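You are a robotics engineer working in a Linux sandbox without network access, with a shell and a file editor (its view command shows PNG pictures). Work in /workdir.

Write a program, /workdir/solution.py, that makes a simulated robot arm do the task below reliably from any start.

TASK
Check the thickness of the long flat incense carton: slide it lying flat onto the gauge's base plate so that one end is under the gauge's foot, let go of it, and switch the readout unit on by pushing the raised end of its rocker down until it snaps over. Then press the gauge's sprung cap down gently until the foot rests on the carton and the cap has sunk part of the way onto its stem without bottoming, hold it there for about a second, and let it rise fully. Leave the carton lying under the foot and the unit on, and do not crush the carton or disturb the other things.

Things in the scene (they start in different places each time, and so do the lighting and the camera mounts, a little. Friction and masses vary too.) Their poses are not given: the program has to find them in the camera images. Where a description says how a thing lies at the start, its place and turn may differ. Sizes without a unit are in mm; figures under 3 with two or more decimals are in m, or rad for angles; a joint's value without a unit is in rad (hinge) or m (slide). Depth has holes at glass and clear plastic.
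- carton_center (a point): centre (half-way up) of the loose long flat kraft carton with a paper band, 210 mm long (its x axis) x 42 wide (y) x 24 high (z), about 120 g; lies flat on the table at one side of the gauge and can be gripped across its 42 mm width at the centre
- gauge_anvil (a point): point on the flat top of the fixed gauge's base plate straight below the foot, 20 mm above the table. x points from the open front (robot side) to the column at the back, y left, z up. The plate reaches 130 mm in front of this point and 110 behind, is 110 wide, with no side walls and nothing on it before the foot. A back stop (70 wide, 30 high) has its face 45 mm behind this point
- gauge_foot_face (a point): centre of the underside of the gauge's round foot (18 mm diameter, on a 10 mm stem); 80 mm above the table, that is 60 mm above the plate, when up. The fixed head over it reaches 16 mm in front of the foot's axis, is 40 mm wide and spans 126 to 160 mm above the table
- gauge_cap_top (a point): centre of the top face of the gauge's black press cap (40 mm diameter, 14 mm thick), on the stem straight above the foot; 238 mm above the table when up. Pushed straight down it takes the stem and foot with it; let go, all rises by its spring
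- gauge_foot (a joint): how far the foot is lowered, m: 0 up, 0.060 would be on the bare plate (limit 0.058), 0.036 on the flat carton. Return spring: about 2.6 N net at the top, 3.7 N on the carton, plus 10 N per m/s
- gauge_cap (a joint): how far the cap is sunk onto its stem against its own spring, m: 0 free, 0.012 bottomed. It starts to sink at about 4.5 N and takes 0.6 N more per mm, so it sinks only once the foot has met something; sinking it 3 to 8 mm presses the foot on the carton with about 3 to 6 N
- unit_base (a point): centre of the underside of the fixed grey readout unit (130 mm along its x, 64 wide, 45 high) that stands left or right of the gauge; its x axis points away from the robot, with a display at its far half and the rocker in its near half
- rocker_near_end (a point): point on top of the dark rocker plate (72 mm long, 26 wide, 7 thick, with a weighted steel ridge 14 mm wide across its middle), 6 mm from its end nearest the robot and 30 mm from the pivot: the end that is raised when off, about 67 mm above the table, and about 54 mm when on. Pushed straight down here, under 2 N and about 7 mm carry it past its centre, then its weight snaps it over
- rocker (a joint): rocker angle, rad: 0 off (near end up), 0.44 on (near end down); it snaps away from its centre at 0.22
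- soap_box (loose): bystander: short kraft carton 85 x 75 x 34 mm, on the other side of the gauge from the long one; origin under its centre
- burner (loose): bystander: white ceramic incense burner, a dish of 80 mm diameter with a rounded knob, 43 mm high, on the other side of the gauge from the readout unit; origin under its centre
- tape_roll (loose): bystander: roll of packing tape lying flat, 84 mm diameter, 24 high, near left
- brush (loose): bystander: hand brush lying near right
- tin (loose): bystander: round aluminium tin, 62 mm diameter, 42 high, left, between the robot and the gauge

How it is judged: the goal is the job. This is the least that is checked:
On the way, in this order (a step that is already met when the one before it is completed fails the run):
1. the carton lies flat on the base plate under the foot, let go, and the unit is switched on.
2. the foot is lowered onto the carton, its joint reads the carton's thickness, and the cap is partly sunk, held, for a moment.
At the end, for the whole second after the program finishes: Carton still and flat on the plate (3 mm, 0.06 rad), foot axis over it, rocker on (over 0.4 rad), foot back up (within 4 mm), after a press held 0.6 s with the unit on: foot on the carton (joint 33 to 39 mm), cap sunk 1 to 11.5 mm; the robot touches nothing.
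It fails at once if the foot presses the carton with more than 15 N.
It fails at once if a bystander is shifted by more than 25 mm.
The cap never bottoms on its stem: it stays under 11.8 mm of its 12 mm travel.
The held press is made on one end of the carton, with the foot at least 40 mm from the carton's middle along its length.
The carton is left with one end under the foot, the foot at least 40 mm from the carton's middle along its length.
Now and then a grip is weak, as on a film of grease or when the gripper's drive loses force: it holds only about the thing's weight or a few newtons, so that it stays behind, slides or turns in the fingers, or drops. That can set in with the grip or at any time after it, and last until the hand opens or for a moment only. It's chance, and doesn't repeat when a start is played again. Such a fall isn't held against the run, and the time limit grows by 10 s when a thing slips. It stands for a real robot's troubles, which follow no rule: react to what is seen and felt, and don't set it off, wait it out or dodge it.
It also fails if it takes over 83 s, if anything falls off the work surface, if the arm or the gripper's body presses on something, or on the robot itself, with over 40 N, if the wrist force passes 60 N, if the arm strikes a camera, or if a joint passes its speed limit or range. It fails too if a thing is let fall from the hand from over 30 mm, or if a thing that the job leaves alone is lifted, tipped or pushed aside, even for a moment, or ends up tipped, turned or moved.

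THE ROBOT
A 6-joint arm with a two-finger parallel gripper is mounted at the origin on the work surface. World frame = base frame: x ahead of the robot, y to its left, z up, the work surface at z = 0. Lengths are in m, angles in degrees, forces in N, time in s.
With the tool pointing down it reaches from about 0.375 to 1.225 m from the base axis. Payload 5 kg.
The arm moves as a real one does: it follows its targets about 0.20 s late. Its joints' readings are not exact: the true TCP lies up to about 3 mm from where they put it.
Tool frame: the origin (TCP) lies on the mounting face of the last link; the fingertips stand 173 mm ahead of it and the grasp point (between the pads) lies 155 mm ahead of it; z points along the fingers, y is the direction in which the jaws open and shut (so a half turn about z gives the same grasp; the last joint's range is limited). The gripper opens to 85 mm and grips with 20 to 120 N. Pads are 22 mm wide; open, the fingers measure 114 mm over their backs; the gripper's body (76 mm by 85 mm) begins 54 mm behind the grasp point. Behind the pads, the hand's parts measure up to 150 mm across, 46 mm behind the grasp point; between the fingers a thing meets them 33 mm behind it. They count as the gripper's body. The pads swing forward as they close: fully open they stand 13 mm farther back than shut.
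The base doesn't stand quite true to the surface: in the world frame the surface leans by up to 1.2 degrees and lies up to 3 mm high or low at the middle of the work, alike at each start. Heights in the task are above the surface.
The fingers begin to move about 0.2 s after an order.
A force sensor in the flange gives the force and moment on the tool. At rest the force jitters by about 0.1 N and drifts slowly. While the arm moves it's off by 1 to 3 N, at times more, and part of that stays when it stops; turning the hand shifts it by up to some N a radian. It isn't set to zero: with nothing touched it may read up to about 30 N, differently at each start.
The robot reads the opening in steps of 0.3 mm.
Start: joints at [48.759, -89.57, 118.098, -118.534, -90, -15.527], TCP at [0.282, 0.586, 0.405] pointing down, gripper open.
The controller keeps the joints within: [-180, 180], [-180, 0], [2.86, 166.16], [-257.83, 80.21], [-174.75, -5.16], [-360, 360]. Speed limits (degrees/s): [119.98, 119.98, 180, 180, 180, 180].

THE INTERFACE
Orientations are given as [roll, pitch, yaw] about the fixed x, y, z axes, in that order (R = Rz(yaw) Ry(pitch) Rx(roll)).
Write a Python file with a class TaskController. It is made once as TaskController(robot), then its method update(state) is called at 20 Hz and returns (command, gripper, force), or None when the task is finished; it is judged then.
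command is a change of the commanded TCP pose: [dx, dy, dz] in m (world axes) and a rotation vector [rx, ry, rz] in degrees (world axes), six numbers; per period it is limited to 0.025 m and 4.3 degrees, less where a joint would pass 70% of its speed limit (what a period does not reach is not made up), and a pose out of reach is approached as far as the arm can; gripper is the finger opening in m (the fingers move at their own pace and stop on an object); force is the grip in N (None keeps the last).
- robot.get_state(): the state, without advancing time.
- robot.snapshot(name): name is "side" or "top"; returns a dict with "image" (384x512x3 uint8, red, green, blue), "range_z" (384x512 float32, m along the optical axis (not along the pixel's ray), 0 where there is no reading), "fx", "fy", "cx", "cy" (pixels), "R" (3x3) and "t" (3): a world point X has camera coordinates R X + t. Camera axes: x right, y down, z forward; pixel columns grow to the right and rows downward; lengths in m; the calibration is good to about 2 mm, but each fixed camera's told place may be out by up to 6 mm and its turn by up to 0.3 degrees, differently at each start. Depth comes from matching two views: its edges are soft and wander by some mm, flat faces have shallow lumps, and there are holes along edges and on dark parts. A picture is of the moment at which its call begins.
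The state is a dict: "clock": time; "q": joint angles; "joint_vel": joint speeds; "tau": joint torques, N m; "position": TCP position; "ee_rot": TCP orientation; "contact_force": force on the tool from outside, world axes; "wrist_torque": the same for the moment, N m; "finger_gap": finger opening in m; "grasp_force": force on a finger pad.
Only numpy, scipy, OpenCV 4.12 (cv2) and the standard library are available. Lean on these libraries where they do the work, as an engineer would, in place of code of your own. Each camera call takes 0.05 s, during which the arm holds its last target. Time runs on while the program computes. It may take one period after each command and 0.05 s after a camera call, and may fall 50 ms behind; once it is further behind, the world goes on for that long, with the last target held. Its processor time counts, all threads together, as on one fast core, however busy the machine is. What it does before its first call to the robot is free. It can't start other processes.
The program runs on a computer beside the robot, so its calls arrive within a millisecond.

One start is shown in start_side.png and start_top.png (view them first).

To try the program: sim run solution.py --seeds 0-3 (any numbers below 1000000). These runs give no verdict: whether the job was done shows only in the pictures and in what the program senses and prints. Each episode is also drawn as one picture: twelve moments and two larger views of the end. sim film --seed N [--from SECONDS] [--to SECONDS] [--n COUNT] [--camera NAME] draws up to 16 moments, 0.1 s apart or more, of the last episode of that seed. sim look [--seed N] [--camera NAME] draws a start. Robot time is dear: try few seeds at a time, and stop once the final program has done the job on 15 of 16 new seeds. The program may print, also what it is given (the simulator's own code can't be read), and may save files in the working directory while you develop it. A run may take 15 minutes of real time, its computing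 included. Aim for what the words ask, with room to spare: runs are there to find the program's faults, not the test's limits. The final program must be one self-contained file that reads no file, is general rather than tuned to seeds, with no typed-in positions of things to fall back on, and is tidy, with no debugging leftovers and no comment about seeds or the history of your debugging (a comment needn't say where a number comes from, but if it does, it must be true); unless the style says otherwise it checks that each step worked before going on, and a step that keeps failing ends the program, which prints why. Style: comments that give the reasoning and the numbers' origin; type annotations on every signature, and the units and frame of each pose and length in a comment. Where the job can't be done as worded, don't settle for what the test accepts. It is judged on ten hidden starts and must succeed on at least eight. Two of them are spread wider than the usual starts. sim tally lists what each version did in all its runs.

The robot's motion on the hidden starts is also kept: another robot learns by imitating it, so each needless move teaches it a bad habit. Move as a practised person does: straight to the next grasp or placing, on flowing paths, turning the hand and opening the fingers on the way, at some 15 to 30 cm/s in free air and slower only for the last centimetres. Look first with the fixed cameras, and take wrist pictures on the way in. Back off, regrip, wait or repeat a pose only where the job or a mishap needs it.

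View /workdir/start_side.png

View /workdir/start_top.png

```bash
cd /workdir; ls -la; sim --help; sim run --help; sim look --help; sim film --help; nproc; python3 -V; python3 -c "import matplotlib"
```

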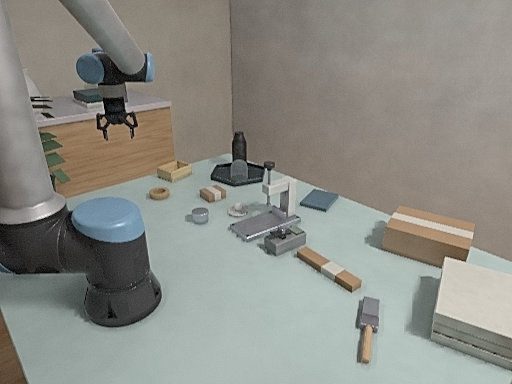

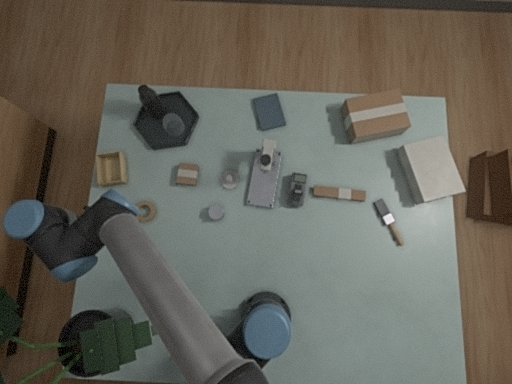

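```text
total 552
drwxr-xr-x  3 agent agent   4096 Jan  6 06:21 .
drwxr-xr-x 23 root  root    4096 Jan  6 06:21 ..
drwxr-xr-x  2 agent agent   4096 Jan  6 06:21 pics
-rw-r--r--  1 agent agent 268840 Jan  1  1970 start_side.png
-rw-r--r--  1 agent agent 282234 Jan  1  1970 start_top.png
usage: sim [-h] {run,look,film,tally} ...

positional arguments:
  {run,look,film,tally}

options:
  -h, --help            show this help message and exit
usage: sim run [-h] [--seeds SEEDS] [--film] program

positional arguments:
  program

options:
  -h, --help     show this help message and exit
  --seeds SEEDS
  --film
usage: sim look [-h] [--seed SEED] [--camera CAMERA]

options:
  -h, --help       show this help message and exit
  --seed SEED
  --camera CAMERA
usage: sim film [-h] [--seed SEED] [--from START] [--to STOP] [--n N]
                [--camera CAMERA]

options:
  -h, --help       show this help message and exit
  --seed SEED
  --from START
  --to STOP
  --n N
  --camera CAMERA
4
Python 3.13.15
Traceback (most recent call last):
  File "<string>", line 1, in <module>
    import matplotlib
ModuleNotFoundError: No module named 'matplotlib'
```

```bash
cd /workdir; mkdir -p data; cat > grab.py <<'E'
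import numpy as np, pickle, time, os
class TaskController:
    def __init__(s, robot):
        s.r=robot
        st=robot.get_state()
        d={'state':st}
        for n in ('top','side'):
            d[n]=[robot.snapshot(n) for _ in range(3)]
        k=len(os.listdir('/workdir/data'))
        pickle.dump(d,open(f'/workdir/data/s{k:02d}.pkl','wb'))
        print(k,st)
    def update(s,st): return None
E
time sim run grab.py --seeds 0; ls data pics
```

```text
seed 0: ran (1.6 s)
  peaks (forces smoothed over 0.04 s; joint_speed as a share of its limit): {'wrist_N': 0.04, 'joint_speed': 0.0}
  printed:
    0 {'clock': 0.0, 'q': array([  48.75699712,  -89.57143436,  118.10133532, -118.5328625 ,
            -90.00021453,  -15.53160207]), 'joint_vel': array([ 0.05007869, -0.03299888, -0.13897647, -0.03187694, -0.16943454,
            0.0168442 ]), 'tau': array([-6.57212000e-02, -4.11877928e+01, -4.17332462e+01, -4.13566402e+00,
            1.04851026e-02,  1.72361333e-03]), 'position': array([0.28202629, 0.58560261, 0.40471956]), 'ee_rot': array([ 1.79999000e+02, -2.79594767e-03,  6.42885992e+01]), 'contact_force': array([  6.10252694,  11.44633317, -19.15457227]), 'wrist_torque': array([ 0.26764357, -0.34673234, -0.12038523]), 'grasp_force': 0.0, 'finger_gap': 0.085261}
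1 run
data:
s00.pkl

pics:

real	0m12.096s
user	0m0.072s
sys	0m0.007s
```

```bash
cd /workdir; time sim run grab.py --seeds 1-11 | grep -v '^  ' ; ls data pics; cat > v.py <<'E'
import pickle,numpy as np,cv2
np.set_printoptions(precision=4,suppress=True)
ims=[]
for k in range(12):
    d=pickle.load(open(f'data/s{k:02d}.pkl','rb'))
    if k<3:
      for n in ('top','side'):
        s=d[n][0]; print(n,s['fx'],s['fy'],s['cx'],s['cy'],-s['R'].T@s['t'],s['R'])
    ims.append(cv2.resize(d['top'][0]['image'][70:290,90:440,::-1],None,fx=1.6,fy=1.6,interpolation=cv2.INTER_CUBIC))
cv2.imwrite('a.png',np.vstack([np.hstack(ims[i:i+3]) for i in range(0,12,3)]))
E
python3 v.py
```

View /workdir/a.png

```text
seed 1: ran (1.6 s)
seed 2: ran (1.6 s)
seed 3: ran (1.6 s)
seed 4: ran (1.6 s)
seed 5: ran (1.6 s)
seed 6: ran (1.6 s)
seed 7: ran (1.6 s)
seed 8: ran (1.6 s)
seed 9: ran (1.6 s)
seed 10: ran (1.6 s)
seed 11: ran (1.6 s)
11 run
data:
s00.pkl
s01.pkl
s02.pkl
s03.pkl
s04.pkl
s05.pkl
s06.pkl
s07.pkl
s08.pkl
s09.pkl
s10.pkl
s11.pkl

pics:
top 321.81186195113685 321.81186195113685 258.44680965108114 192.3706752068832 [0.2358 0.0365 1.2725] [[-0.0252 -0.9996  0.0098]
 [-0.9773  0.0225 -0.2108]
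 [ 0.2105 -0.0148 -0.9775]]
side 357.84638256165476 357.84638256165476 250.41600302699595 192.047325016028 [-0.2403 -0.7621  0.6443] [[ 0.7407 -0.6717  0.0153]
 [-0.2716 -0.3202 -0.9076]
 [ 0.6145  0.6681 -0.4196]]
top 321.81186195113685 321.81186195113685 258.44680965108114 192.3706752068832 [0.2194 0.0343 1.297 ] [[ 0.086  -0.9962  0.0156]
 [-0.972  -0.0873 -0.2183]
 [ 0.2189  0.0036 -0.9757]]
side 357.84638256165476 357.84638256165476 250.41600302699595 192.047325016028 [-0.225  -0.7746  0.6734] [[ 0.7617 -0.6479  0.0065]
 [-0.2804 -0.3387 -0.8981]
 [ 0.5841  0.6823 -0.4397]]
top 321.81186195113685 321.81186195113685 258.44680965108114 192.3706752068832 [0.2428 0.0476 1.2996] [[ 0.023  -0.9997  0.0059]
 [-0.9827 -0.0237 -0.1839]
 [ 0.184  -0.0016 -0.9829]]
side 357.84638256165476 357.84638256165476 250.41600302699595 192.047325016028 [-0.2607 -0.7383  0.6448] [[ 0.7275 -0.6858  0.0198]
 [-0.2722 -0.315  -0.9092]
 [ 0.6298  0.6561 -0.4158]]

real	0m40.878s
user	0m0.061s
sys	0m0.027s
```

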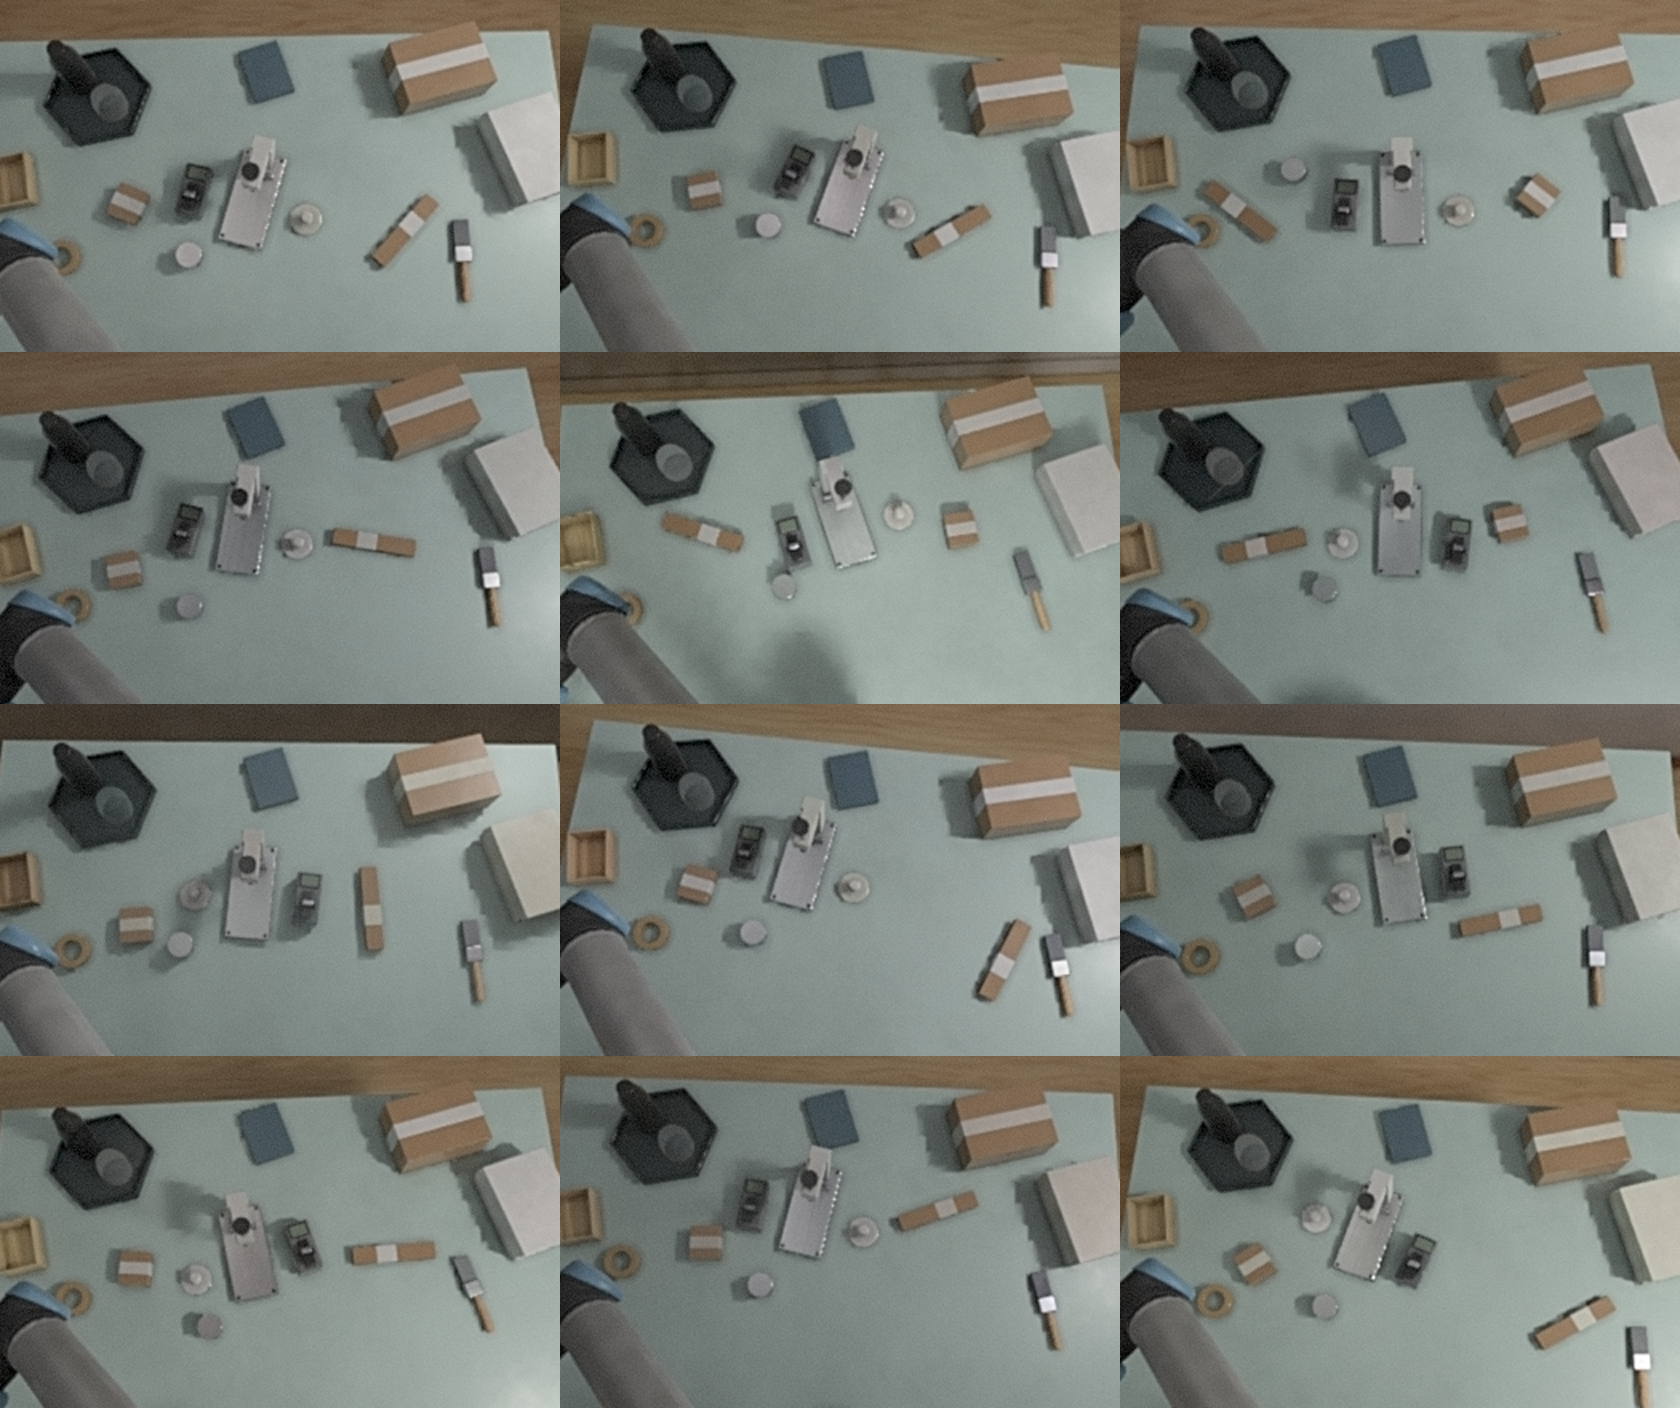

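```bash
cd /workdir; cat > v2.py <<'E'
import pickle,numpy as np,cv2,sys
np.set_printoptions(precision=4,suppress=True)
def cloud(s):
    z=s['range_z'];v,u=np.mgrid[:384,:512]
    P=np.stack([(u-s['cx'])/s['fx']*z,(v-s['cy'])/s['fy']*z,z],-1)
    return (P-s['t'])@s['R'],z>0
def plane(P,ok):
    m=ok&(P[...,0]>.25)&(P[...,0]<.95)&(abs(P[...,1])<.6)&(abs(P[...,2])<.03)
    Q=P[m];A=np.c_[Q[:,:2],np.ones(len(Q))];w=np.ones(len(Q),bool)
    for t in(.01,.006,.004,.004,.004):
        c=np.linalg.lstsq(A[w],Q[w,2],rcond=None)[0];r=Q[:,2]-A@c;w=abs(r)<t
    return c,r[w].std()
if __name__=='__main__':
  for k in range(12):
    d=pickle.load(open(f'data/s{k:02d}.pkl','rb'))
    rows=[]
    for n,sl,f in(('top',np.s_[130:240,170:400],4),('side',np.s_[150:310,170:400],4)):
        s=d[n][0];P,ok=cloud(s);c,sd=plane(P,ok)
        dd=d[n][0]['range_z']-d[n][1]['range_z'];o=ok&(d[n][1]['range_z']>0)
        print(k,n,c,sd,'z@mid',c@[.65,0,1],'temporal',np.std(dd[sl][o[sl]])/1.41,np.median(abs(dd[sl][o[sl]])))
        h=P[...,2]-P[...,0]*c[0]-P[...,1]*c[1]-c[2]
        im=cv2.applyColorMap(np.clip((h+.01)/.09*255,0,255).astype('u1'),cv2.COLORMAP_TURBO);im[~ok]=0
        rows.append(np.hstack([cv2.resize(s['image'][sl][...,::-1],None,fx=f,fy=f,interpolation=cv2.INTER_CUBIC),cv2.resize(im[sl],None,fx=f,fy=f,interpolation=0)]))
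    cv2.imwrite(f'pics/h{k}.png',np.vstack(rows))
E
python3 v2.py
```

View /workdir/pics/h0.png

View /workdir/pics/h6.png

```text
0 top [-0.0014 -0.0099  0.0038] 0.002055111404837296 z@mid 0.002893985672839591 temporal 0.0029429374 0.002714038
0 side [-0.0068 -0.0106 -0.002 ] 0.0017017609480833762 z@mid -0.006378039747753817 temporal 0.007987909 0.003275156
1 top [-0.0029 -0.0112 -0.0011] 0.002068745454283389 z@mid -0.003037608630730198 temporal 0.0030647872 0.0028176904
1 side [-0.0044 -0.0093 -0.0007] 0.001754163747292856 z@mid -0.003561860493662523 temporal 0.00599017 0.003210187
2 top [-0.0021 -0.0147  0.0085] 0.0020598708477933716 z@mid 0.007090140394103111 temporal 0.0031040017 0.0027987957
2 side [-0.0021 -0.0182 -0.0047] 0.0017020807563367956 z@mid -0.006102781231634188 temporal 0.0050182636 0.0031199455
3 top [ 0.0027 -0.0108  0.0033] 0.002078297710802388 z@mid 0.005057339434744953 temporal 0.003075314 0.00277555
3 side [ 0.0021 -0.011   0.0025] 0.0017039180550101338 z@mid 0.003833987137216591 temporal 0.007913466 0.0031422377
4 top [-0.0025 -0.0061  0.004 ] 0.0020653236884582934 z@mid 0.0024190181560298715 temporal 0.0030253073 0.0027849674
4 side [-0.0045 -0.0128 -0.0057] 0.0017207660249453677 z@mid -0.00857372299251575 temporal 0.0051477295 0.0030992627
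5 top [-0.0018 -0.0111  0.0017] 0.0020620144096027567 z@mid 0.0005616567272102872 temporal 0.003183749 0.0027776957
5 side [-0.0029 -0.0099  0.0038] 0.0017273608431104355 z@mid 0.0019204288059586155 temporal 0.006401996 0.003325045
6 top [-0.0007 -0.0159  0.004 ] 0.00205264674889076 z@mid 0.0035199327018635975 temporal 0.0030294287 0.002739191
6 side [ 0.0011 -0.0132  0.0027] 0.001768778509607137 z@mid 0.00337654249115339 temporal 0.0056973025 0.0031963587
7 top [ 0.0027 -0.0124  0.0016] 0.0020622022612850357 z@mid 0.0033180577796377373 temporal 0.0029955553 0.002755046
7 side [-0.0008 -0.0126  0.0018] 0.0016981149503136309 z@mid 0.001264692199874063 temporal 0.0061697164 0.0030808449
8 top [-0.0012 -0.0117 -0.0014] 0.0020660426869840154 z@mid -0.0021291785595616572 temporal 0.003135099 0.0028446913
8 side [-0.0056 -0.0151 -0.0015] 0.0017467497545817952 z@mid -0.00515544484957146 temporal 0.004671558 0.0031314492
9 top [-0.0003 -0.0114  0.0043] 0.002070449177979282 z@mid 0.004080428817313983 temporal 0.0032570572 0.002845049
9 side [-0.0048 -0.0078 -0.0005] 0.001718988668271493 z@mid -0.0036772662324171318 temporal 0.006515581 0.0032838583
10 top [-0.0014 -0.0075 -0.0028] 0.002076958685543611 z@mid -0.0037646231400793153 temporal 0.0031351498 0.0028638244
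10 side [-0.0049 -0.0083  0.0022] 0.0017456926277531074 z@mid -0.0009545104074807397 temporal 0.0071099955 0.0033572912
11 top [-0.0042 -0.0122  0.0038] 0.0020731748997853887 z@mid 0.0010416098210868402 temporal 0.0031279288 0.0027990341
11 side [-0.0029 -0.0103  0.0072] 0.0017548331445039777 z@mid 0.005368094013943035 temporal 0.004871209 0.0030982494
```

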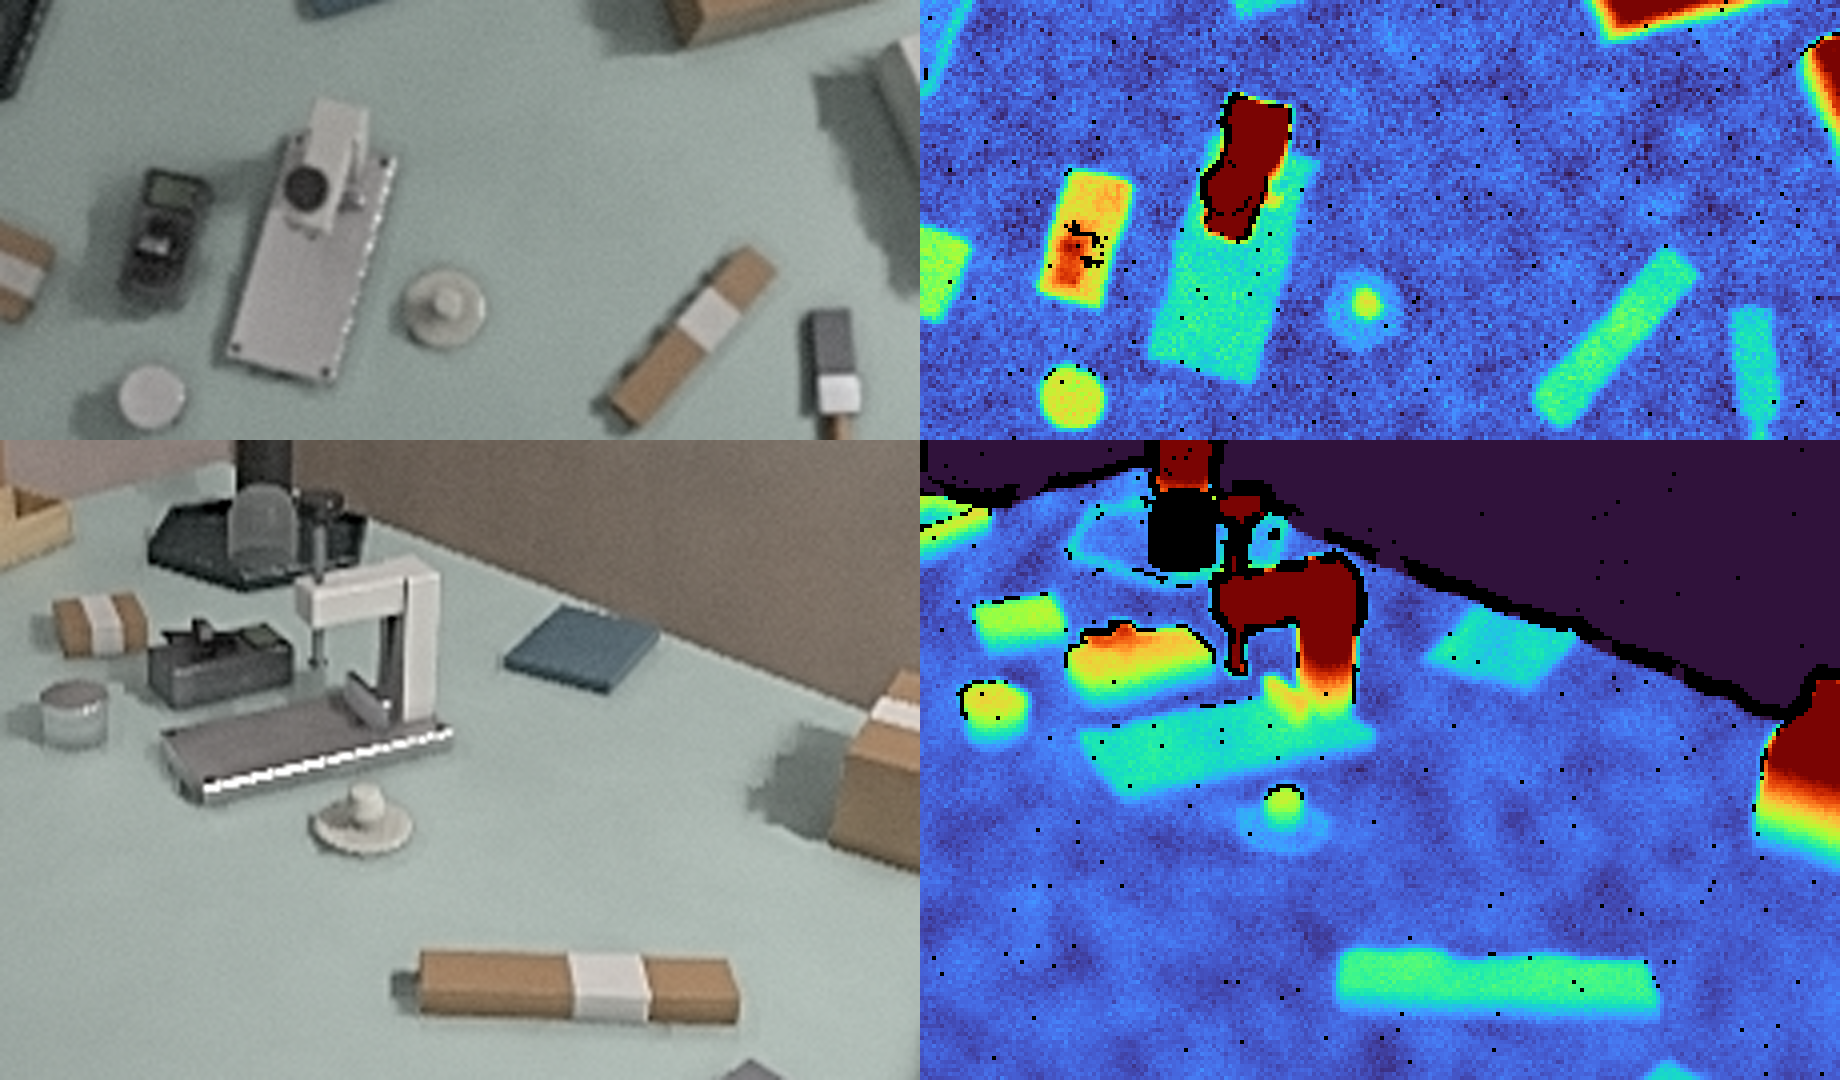

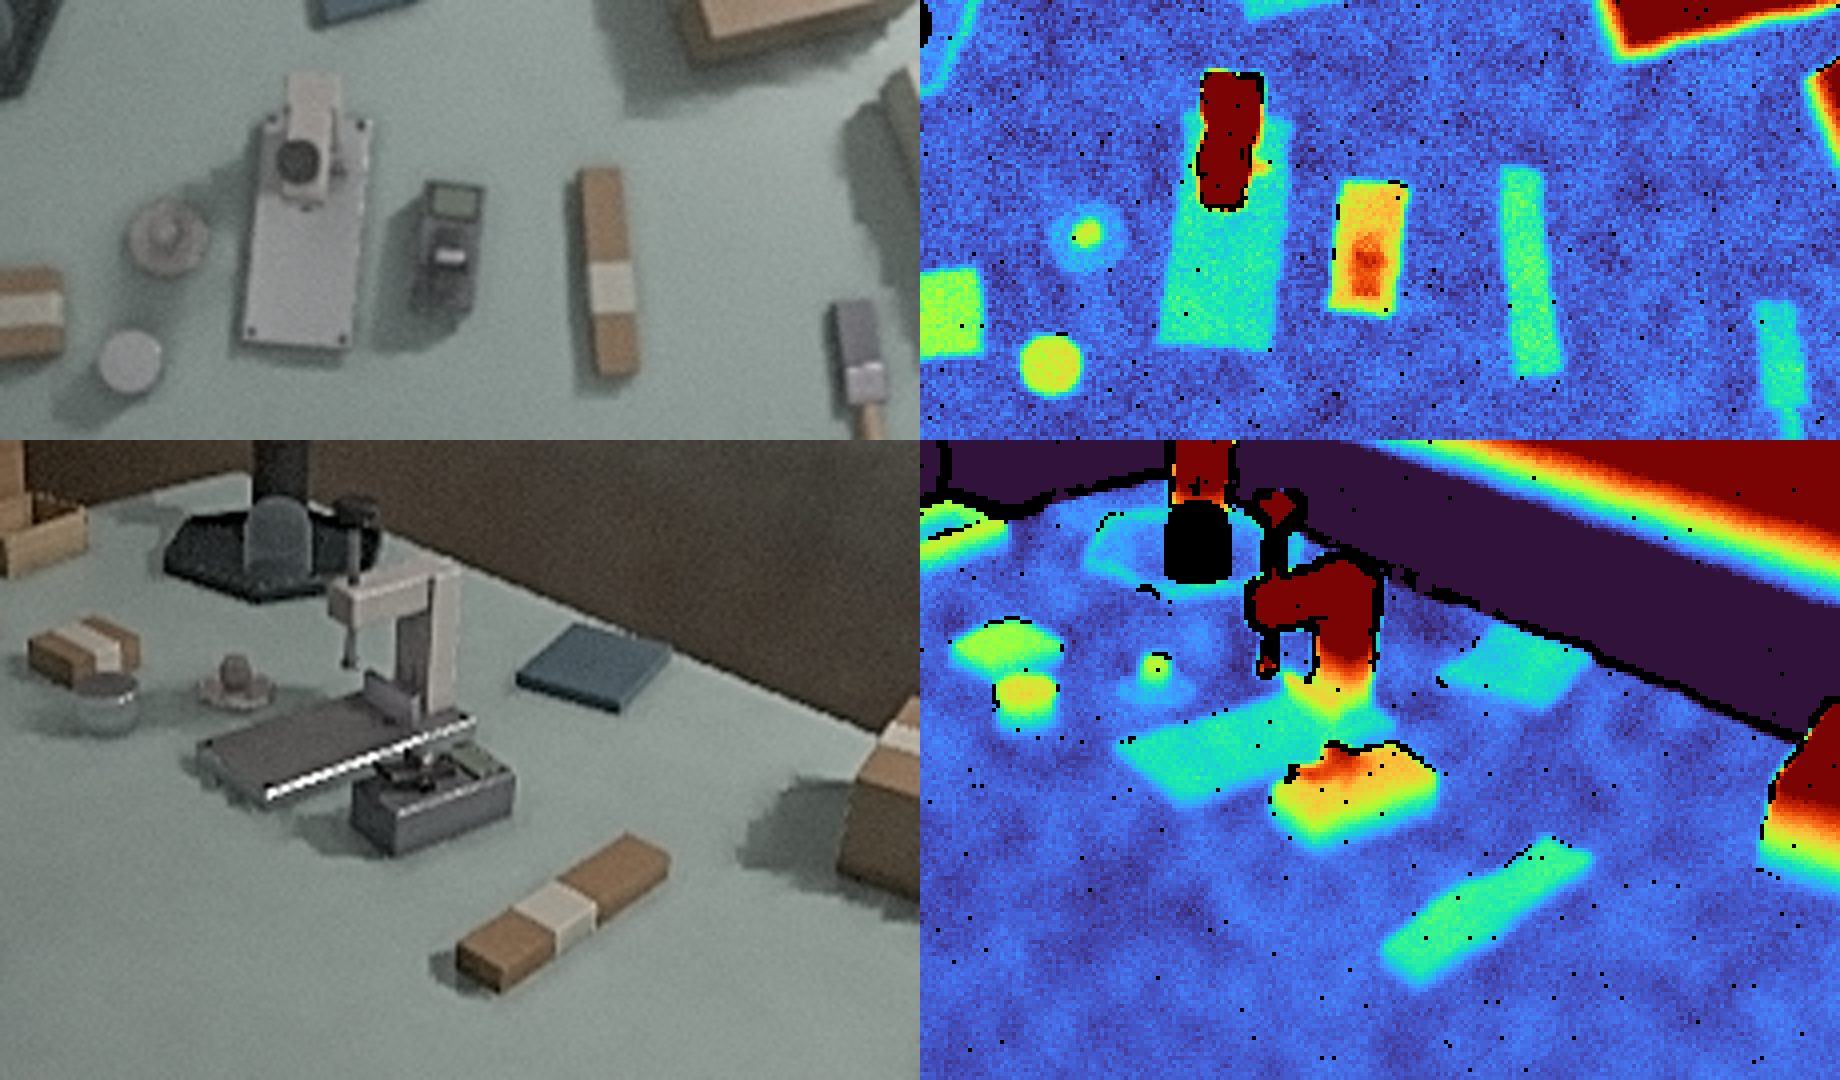

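```bash
cd /workdir; cat > p1.py <<'E'
import pickle,numpy as np,cv2,time
from v2 import cloud,plane
from scipy.optimize import least_squares
np.set_printoptions(precision=4,suppress=True,linewidth=150)
def load(k):
    d=pickle.load(open(f'data/s{k:02d}.pkl','rb'));out={}
    for n in('top','side'):
        s=dict(d[n][0]);Z=np.stack([a['range_z'] for a in d[n]]);c=(Z>0).sum(0);s['range_z']=np.where(c>=2,Z.sum(0)/np.maximum(c,1),0)
        P,ok=cloud(s);c,_=plane(P,ok)
        nrm=np.array([-c[0],-c[1],1]);nrm/=np.linalg.norm(nrm);ex=np.cross([0,1,0],nrm);ex/=np.linalg.norm(ex);R=np.c_[ex,np.cross(nrm,ex),nrm]
        P=(P-[0,0,c[2]])@R
        m=ok&(P[...,0]>.3)&(P[...,0]<1)&(abs(P[...,1])<.75)&(P[...,2]>-.02)&(P[...,2]<.27)
        out[n]=(P[m],np.mean([a['image'] for a in d[n]],0)[m])
    return out
def hmap(P,res=.005):
    H=np.full((140,300),-1,'f4');i=((P[:,0]-.3)/res).astype(int);j=((P[:,1]+.75)/res).astype(int);np.maximum.at(H,(i,j),P[:,2]);return H
def loc(P,p):
    c,s=np.cos(p[2]),np.sin(p[2]);return (P-[p[0],p[1],0])@np.array([[c,-s,0],[s,c,0],[0,0,1]])
def sdf(L,B):
    B=np.array(B);c=(B[:,0::2]+B[:,1::2])/2;h=(B[:,1::2]-B[:,0::2])/2
    q=abs(L[:,None]-c)-h
    return (np.linalg.norm(np.maximum(q,0),axis=2)+np.minimum(q.max(2),0)).min(1)
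def search(H,B,yaws):
    best=(-1e9,)
    g=np.mgrid[-30:31,-30:31].reshape(2,-1).T*.005
    lo,hi=B
    return
def fit(P,B,p,r=.012):
    for it in range(2):
        Q=P[(P[:,2]>.008)];Q=Q[np.hypot(*(Q[:,:2]-p[:2]).T)<.2];Q=Q[sdf(loc(Q,p),B)<r]
        p=least_squares(lambda p:sdf(loc(Q,p),B),p,loss='cauchy',f_scale=.003,x_scale=[1,1,10]).x;r=.007
    return p
def find(H,L,W,z,tol,yaws):
    m=(abs(H-z)<tol).astype('f4');g=np.mgrid[-30:31,-30:31]*.005;best=(-9,)
    for y in yaws:
        u=g[0]*np.cos(y)+g[1]*np.sin(y);v=-g[0]*np.sin(y)+g[1]*np.cos(y)
        d=np.maximum(abs(u)-L/2,abs(v)-W/2);a=(d<0).astype('f4');b=((d>.005)&(d<.02)).astype('f4')
        S=cv2.filter2D(m,-1,a/a.sum()-b/b.sum(),borderType=0);i,j=np.unravel_index(S.argmax(),S.shape)
        if S[i,j]>best[0]:best=(S[i,j],np.array([.3+(i+.5)*.005,-.75+(j+.5)*.005,y]))
    return best
if __name__=='__main__':
  G={'top':[],'side':[]};U={'top':[],'side':[]}
  for k in range(12):
    o=load(k);H=hmap(o['top'][0]);t=time.time()
    sg,g=find(H,.24,.11,.02,.007,np.radians(np.arange(-50,51,5)));su,u=find(H,.13,.064,.056,.018,np.radians(np.arange(-50,51,5)));sc,c=find(H,.21,.042,.024,.007,np.radians(np.arange(-90,90,5)))
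    print(k,sg,su,sc,time.time()-t)
    for nm,p,B,acc in(('g',g,[[-.12,.12,-.055,.055,-.02,.02]],G),('u',u,[[-.065,.065,-.032,.032,-.02,.045]],U),('c',c,[[-.105,.105,-.021,.021,-.02,.024]],None)):
        a=fit(o['top'][0],B,p);b=fit(o['side'][0],B,a,.015);print('  ',nm,a,(b-a)*[1000,1000,57.3])
        if acc:
            for n,pp in(('top',a),('side',b)):
                L=loc(o[n][0],pp);m=(abs(L[:,0])<.15)&(abs(L[:,1])<.07);acc[n].append(np.c_[L[m],o[n][1][m]])
  rows=[]
  for acc,hh,sc in((G,.26,2500),(U,.1,2500)):
    ims=[]
    for n in acc:
        A=np.vstack(acc[n]);im=np.full((int((hh+.16)*sc),int(.3*sc),3),(200,120,60),'u1')
        A=A[np.argsort(A[:,2])]
        for pts,vv in((A[abs(A[:,1])<(.03 if acc is G else .012)],lambda A:hh-A[:,2]),(A[A[:,2]>.008],lambda A:hh+.085-A[:,1])):
            for a,v in zip(pts,vv(pts)): cv2.circle(im,(int((a[0]+.15)*sc),int(v*sc)),1,tuple(map(int,a[:2:-1])),-1)
        for x in np.arange(-.14,.15,.02): cv2.line(im,(int((x+.15)*sc),0),(int((x+.15)*sc),9999),(0,255,255) if abs(x)<1e-6 else (160,90,40),1)
        ims.append(im)
    rows.append(np.hstack(ims))
  cv2.imwrite('a.png',np.vstack(rows))
E
python3 p1.py
```

View /workdir/a.png

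```text
0 0.63589185 0.8708709 0.9876923 0.30959534645080566
   g [ 0.5059  0.0607 -0.2931] [-6.87    0.8932 -0.2195]
   u [ 0.5225  0.2055 -0.2863] [-6.1053  1.3619  5.2863]
   c [ 0.4123 -0.313  -0.7765] [-3.3351 -0.2359  0.5577]
1 0.6700799 0.8138138 0.9121813 0.3581671714782715
   g [ 0.5393 -0.008  -0.244 ] [ 2.1506  3.0125 -0.695 ]
   u [ 0.5633  0.1346 -0.3464] [-0.8353  3.5765  2.2495]
   c [ 0.4464 -0.2774 -0.9718] [3.0588 2.6764 0.4002]
2 0.6815223 0.85846156 0.9036827 0.3589444160461426
   g [0.4807 0.017  0.0586] [ 3.5118  5.8798 -0.4795]
   u [ 0.4589  0.1572 -0.0544] [2.0399 5.6481 0.9766]
   c [0.4374 0.4222 0.9481] [ 3.816  10.3735 -1.1047]
3 0.6347495 0.8318319 0.9348442 0.24116873741149902
   g [ 0.5734  0.0787 -0.2388] [-4.421   4.3579 -0.3422]
   u [ 0.5776  0.2281 -0.3567] [-3.9149  1.524   1.2108]
   c [ 0.4986 -0.2489  1.2961] [-1.535   4.9986  1.1513]
4 0.62715214 0.8348349 0.89014083 0.29900693893432617
   g [ 0.5808 -0.0035  0.2434] [ 7.2411 -7.4414  0.5748]
   u [0.5221 0.1265 0.2472] [ 5.8548 -8.7494  1.8405]
   c [0.5597 0.3577 1.2209] [ 9.6894 -8.5783 -0.108 ]
5 0.6478521 0.8708709 0.88677114 0.2949643135070801
   g [ 0.5456 -0.0109 -0.1433] [-0.2059  1.1021  0.6871]
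   u [ 0.4873 -0.1502 -0.2367] [2.2274 2.4524 0.8552]
   c [ 0.5375  0.3348 -1.4362] [-1.8084  3.4539  1.5874]
6 0.66584474 0.8738462 0.92550147 0.2832942008972168
   g [ 0.5313  0.0651 -0.0908] [4.7763 4.1449 0.3261]
   u [ 0.5101 -0.076  -0.1041] [ 4.2603  4.125  -1.2367]
   c [ 0.491  -0.2371  0.0618] [ 4.6118  4.2415 -0.1579]
7 0.6463382 0.8528529 0.9065156 0.37940168380737305
   g [ 0.5977  0.1237 -0.1643] [-1.0795  6.6119 -0.0506]
   u [ 0.6048  0.2658 -0.0933] [-1.7119  3.9071  2.7727]
   c [ 0.4035 -0.4003 -0.4237] [-3.6539  7.85    0.5528]
8 0.6693229 0.8648649 0.8951841 0.40329599380493164
   g [ 0.5703 -0.0106  0.1616] [-2.0818 -1.6227  1.2168]
   u [ 0.581  -0.1552  0.1518] [-0.5765 -1.8535 -0.3204]
   c [ 0.4619 -0.2727 -1.3553] [-1.6436 -2.1576  0.6778]
9 0.6645746 0.8708709 0.8796562 0.3865511417388916
   g [0.5194 0.0834 0.151 ] [-11.4648   1.6753   1.4374]
   u [ 0.5228 -0.059   0.271 ] [-11.4629   3.4154  -1.0868]
   c [ 0.5005 -0.289  -1.544 ] [-10.4334   4.9367   0.104 ]
10 0.6337998 0.8438439 0.9295774 0.36750221252441406
   g [ 0.593   0.0667 -0.2257] [0.0555 9.7251 0.8923]
   u [ 0.5982  0.2158 -0.1046] [-1.6181  8.4473 -1.8373]
   c [ 0.598  -0.2644 -1.2281] [-0.6401 10.6768  0.6724]
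11 0.62695944 0.8648649 0.8450704 0.3873627185821533
   g [ 0.5565  0.0999 -0.2603] [ 3.5065 -1.4267 -1.8133]
   u [ 0.4828 -0.0247 -0.3907] [ 3.8154 -1.6634  1.6355]
   c [ 0.3494 -0.4282 -1.0267] [ 7.2758  1.5928 -0.1292]
```

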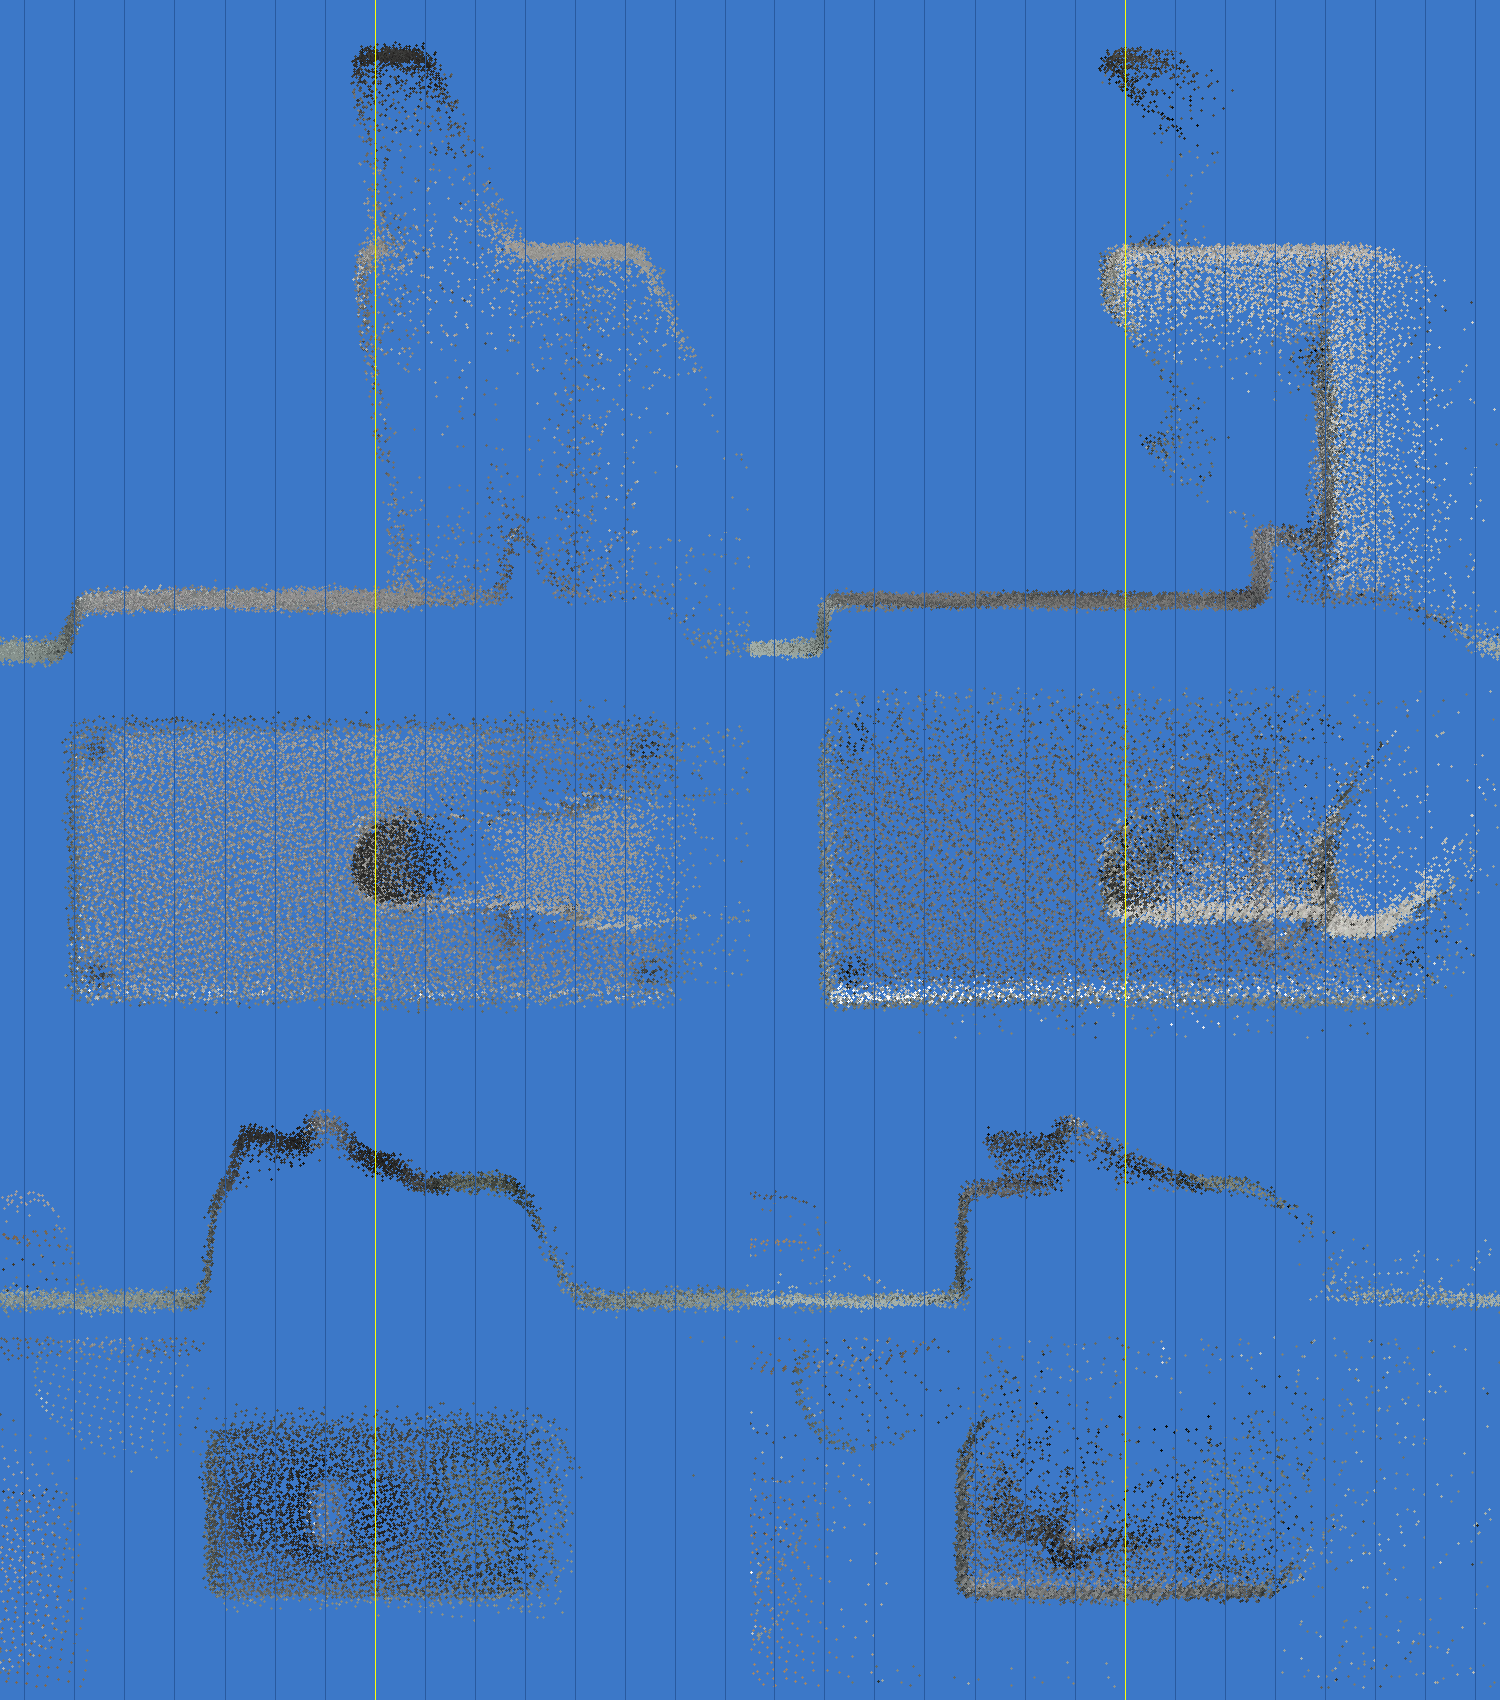

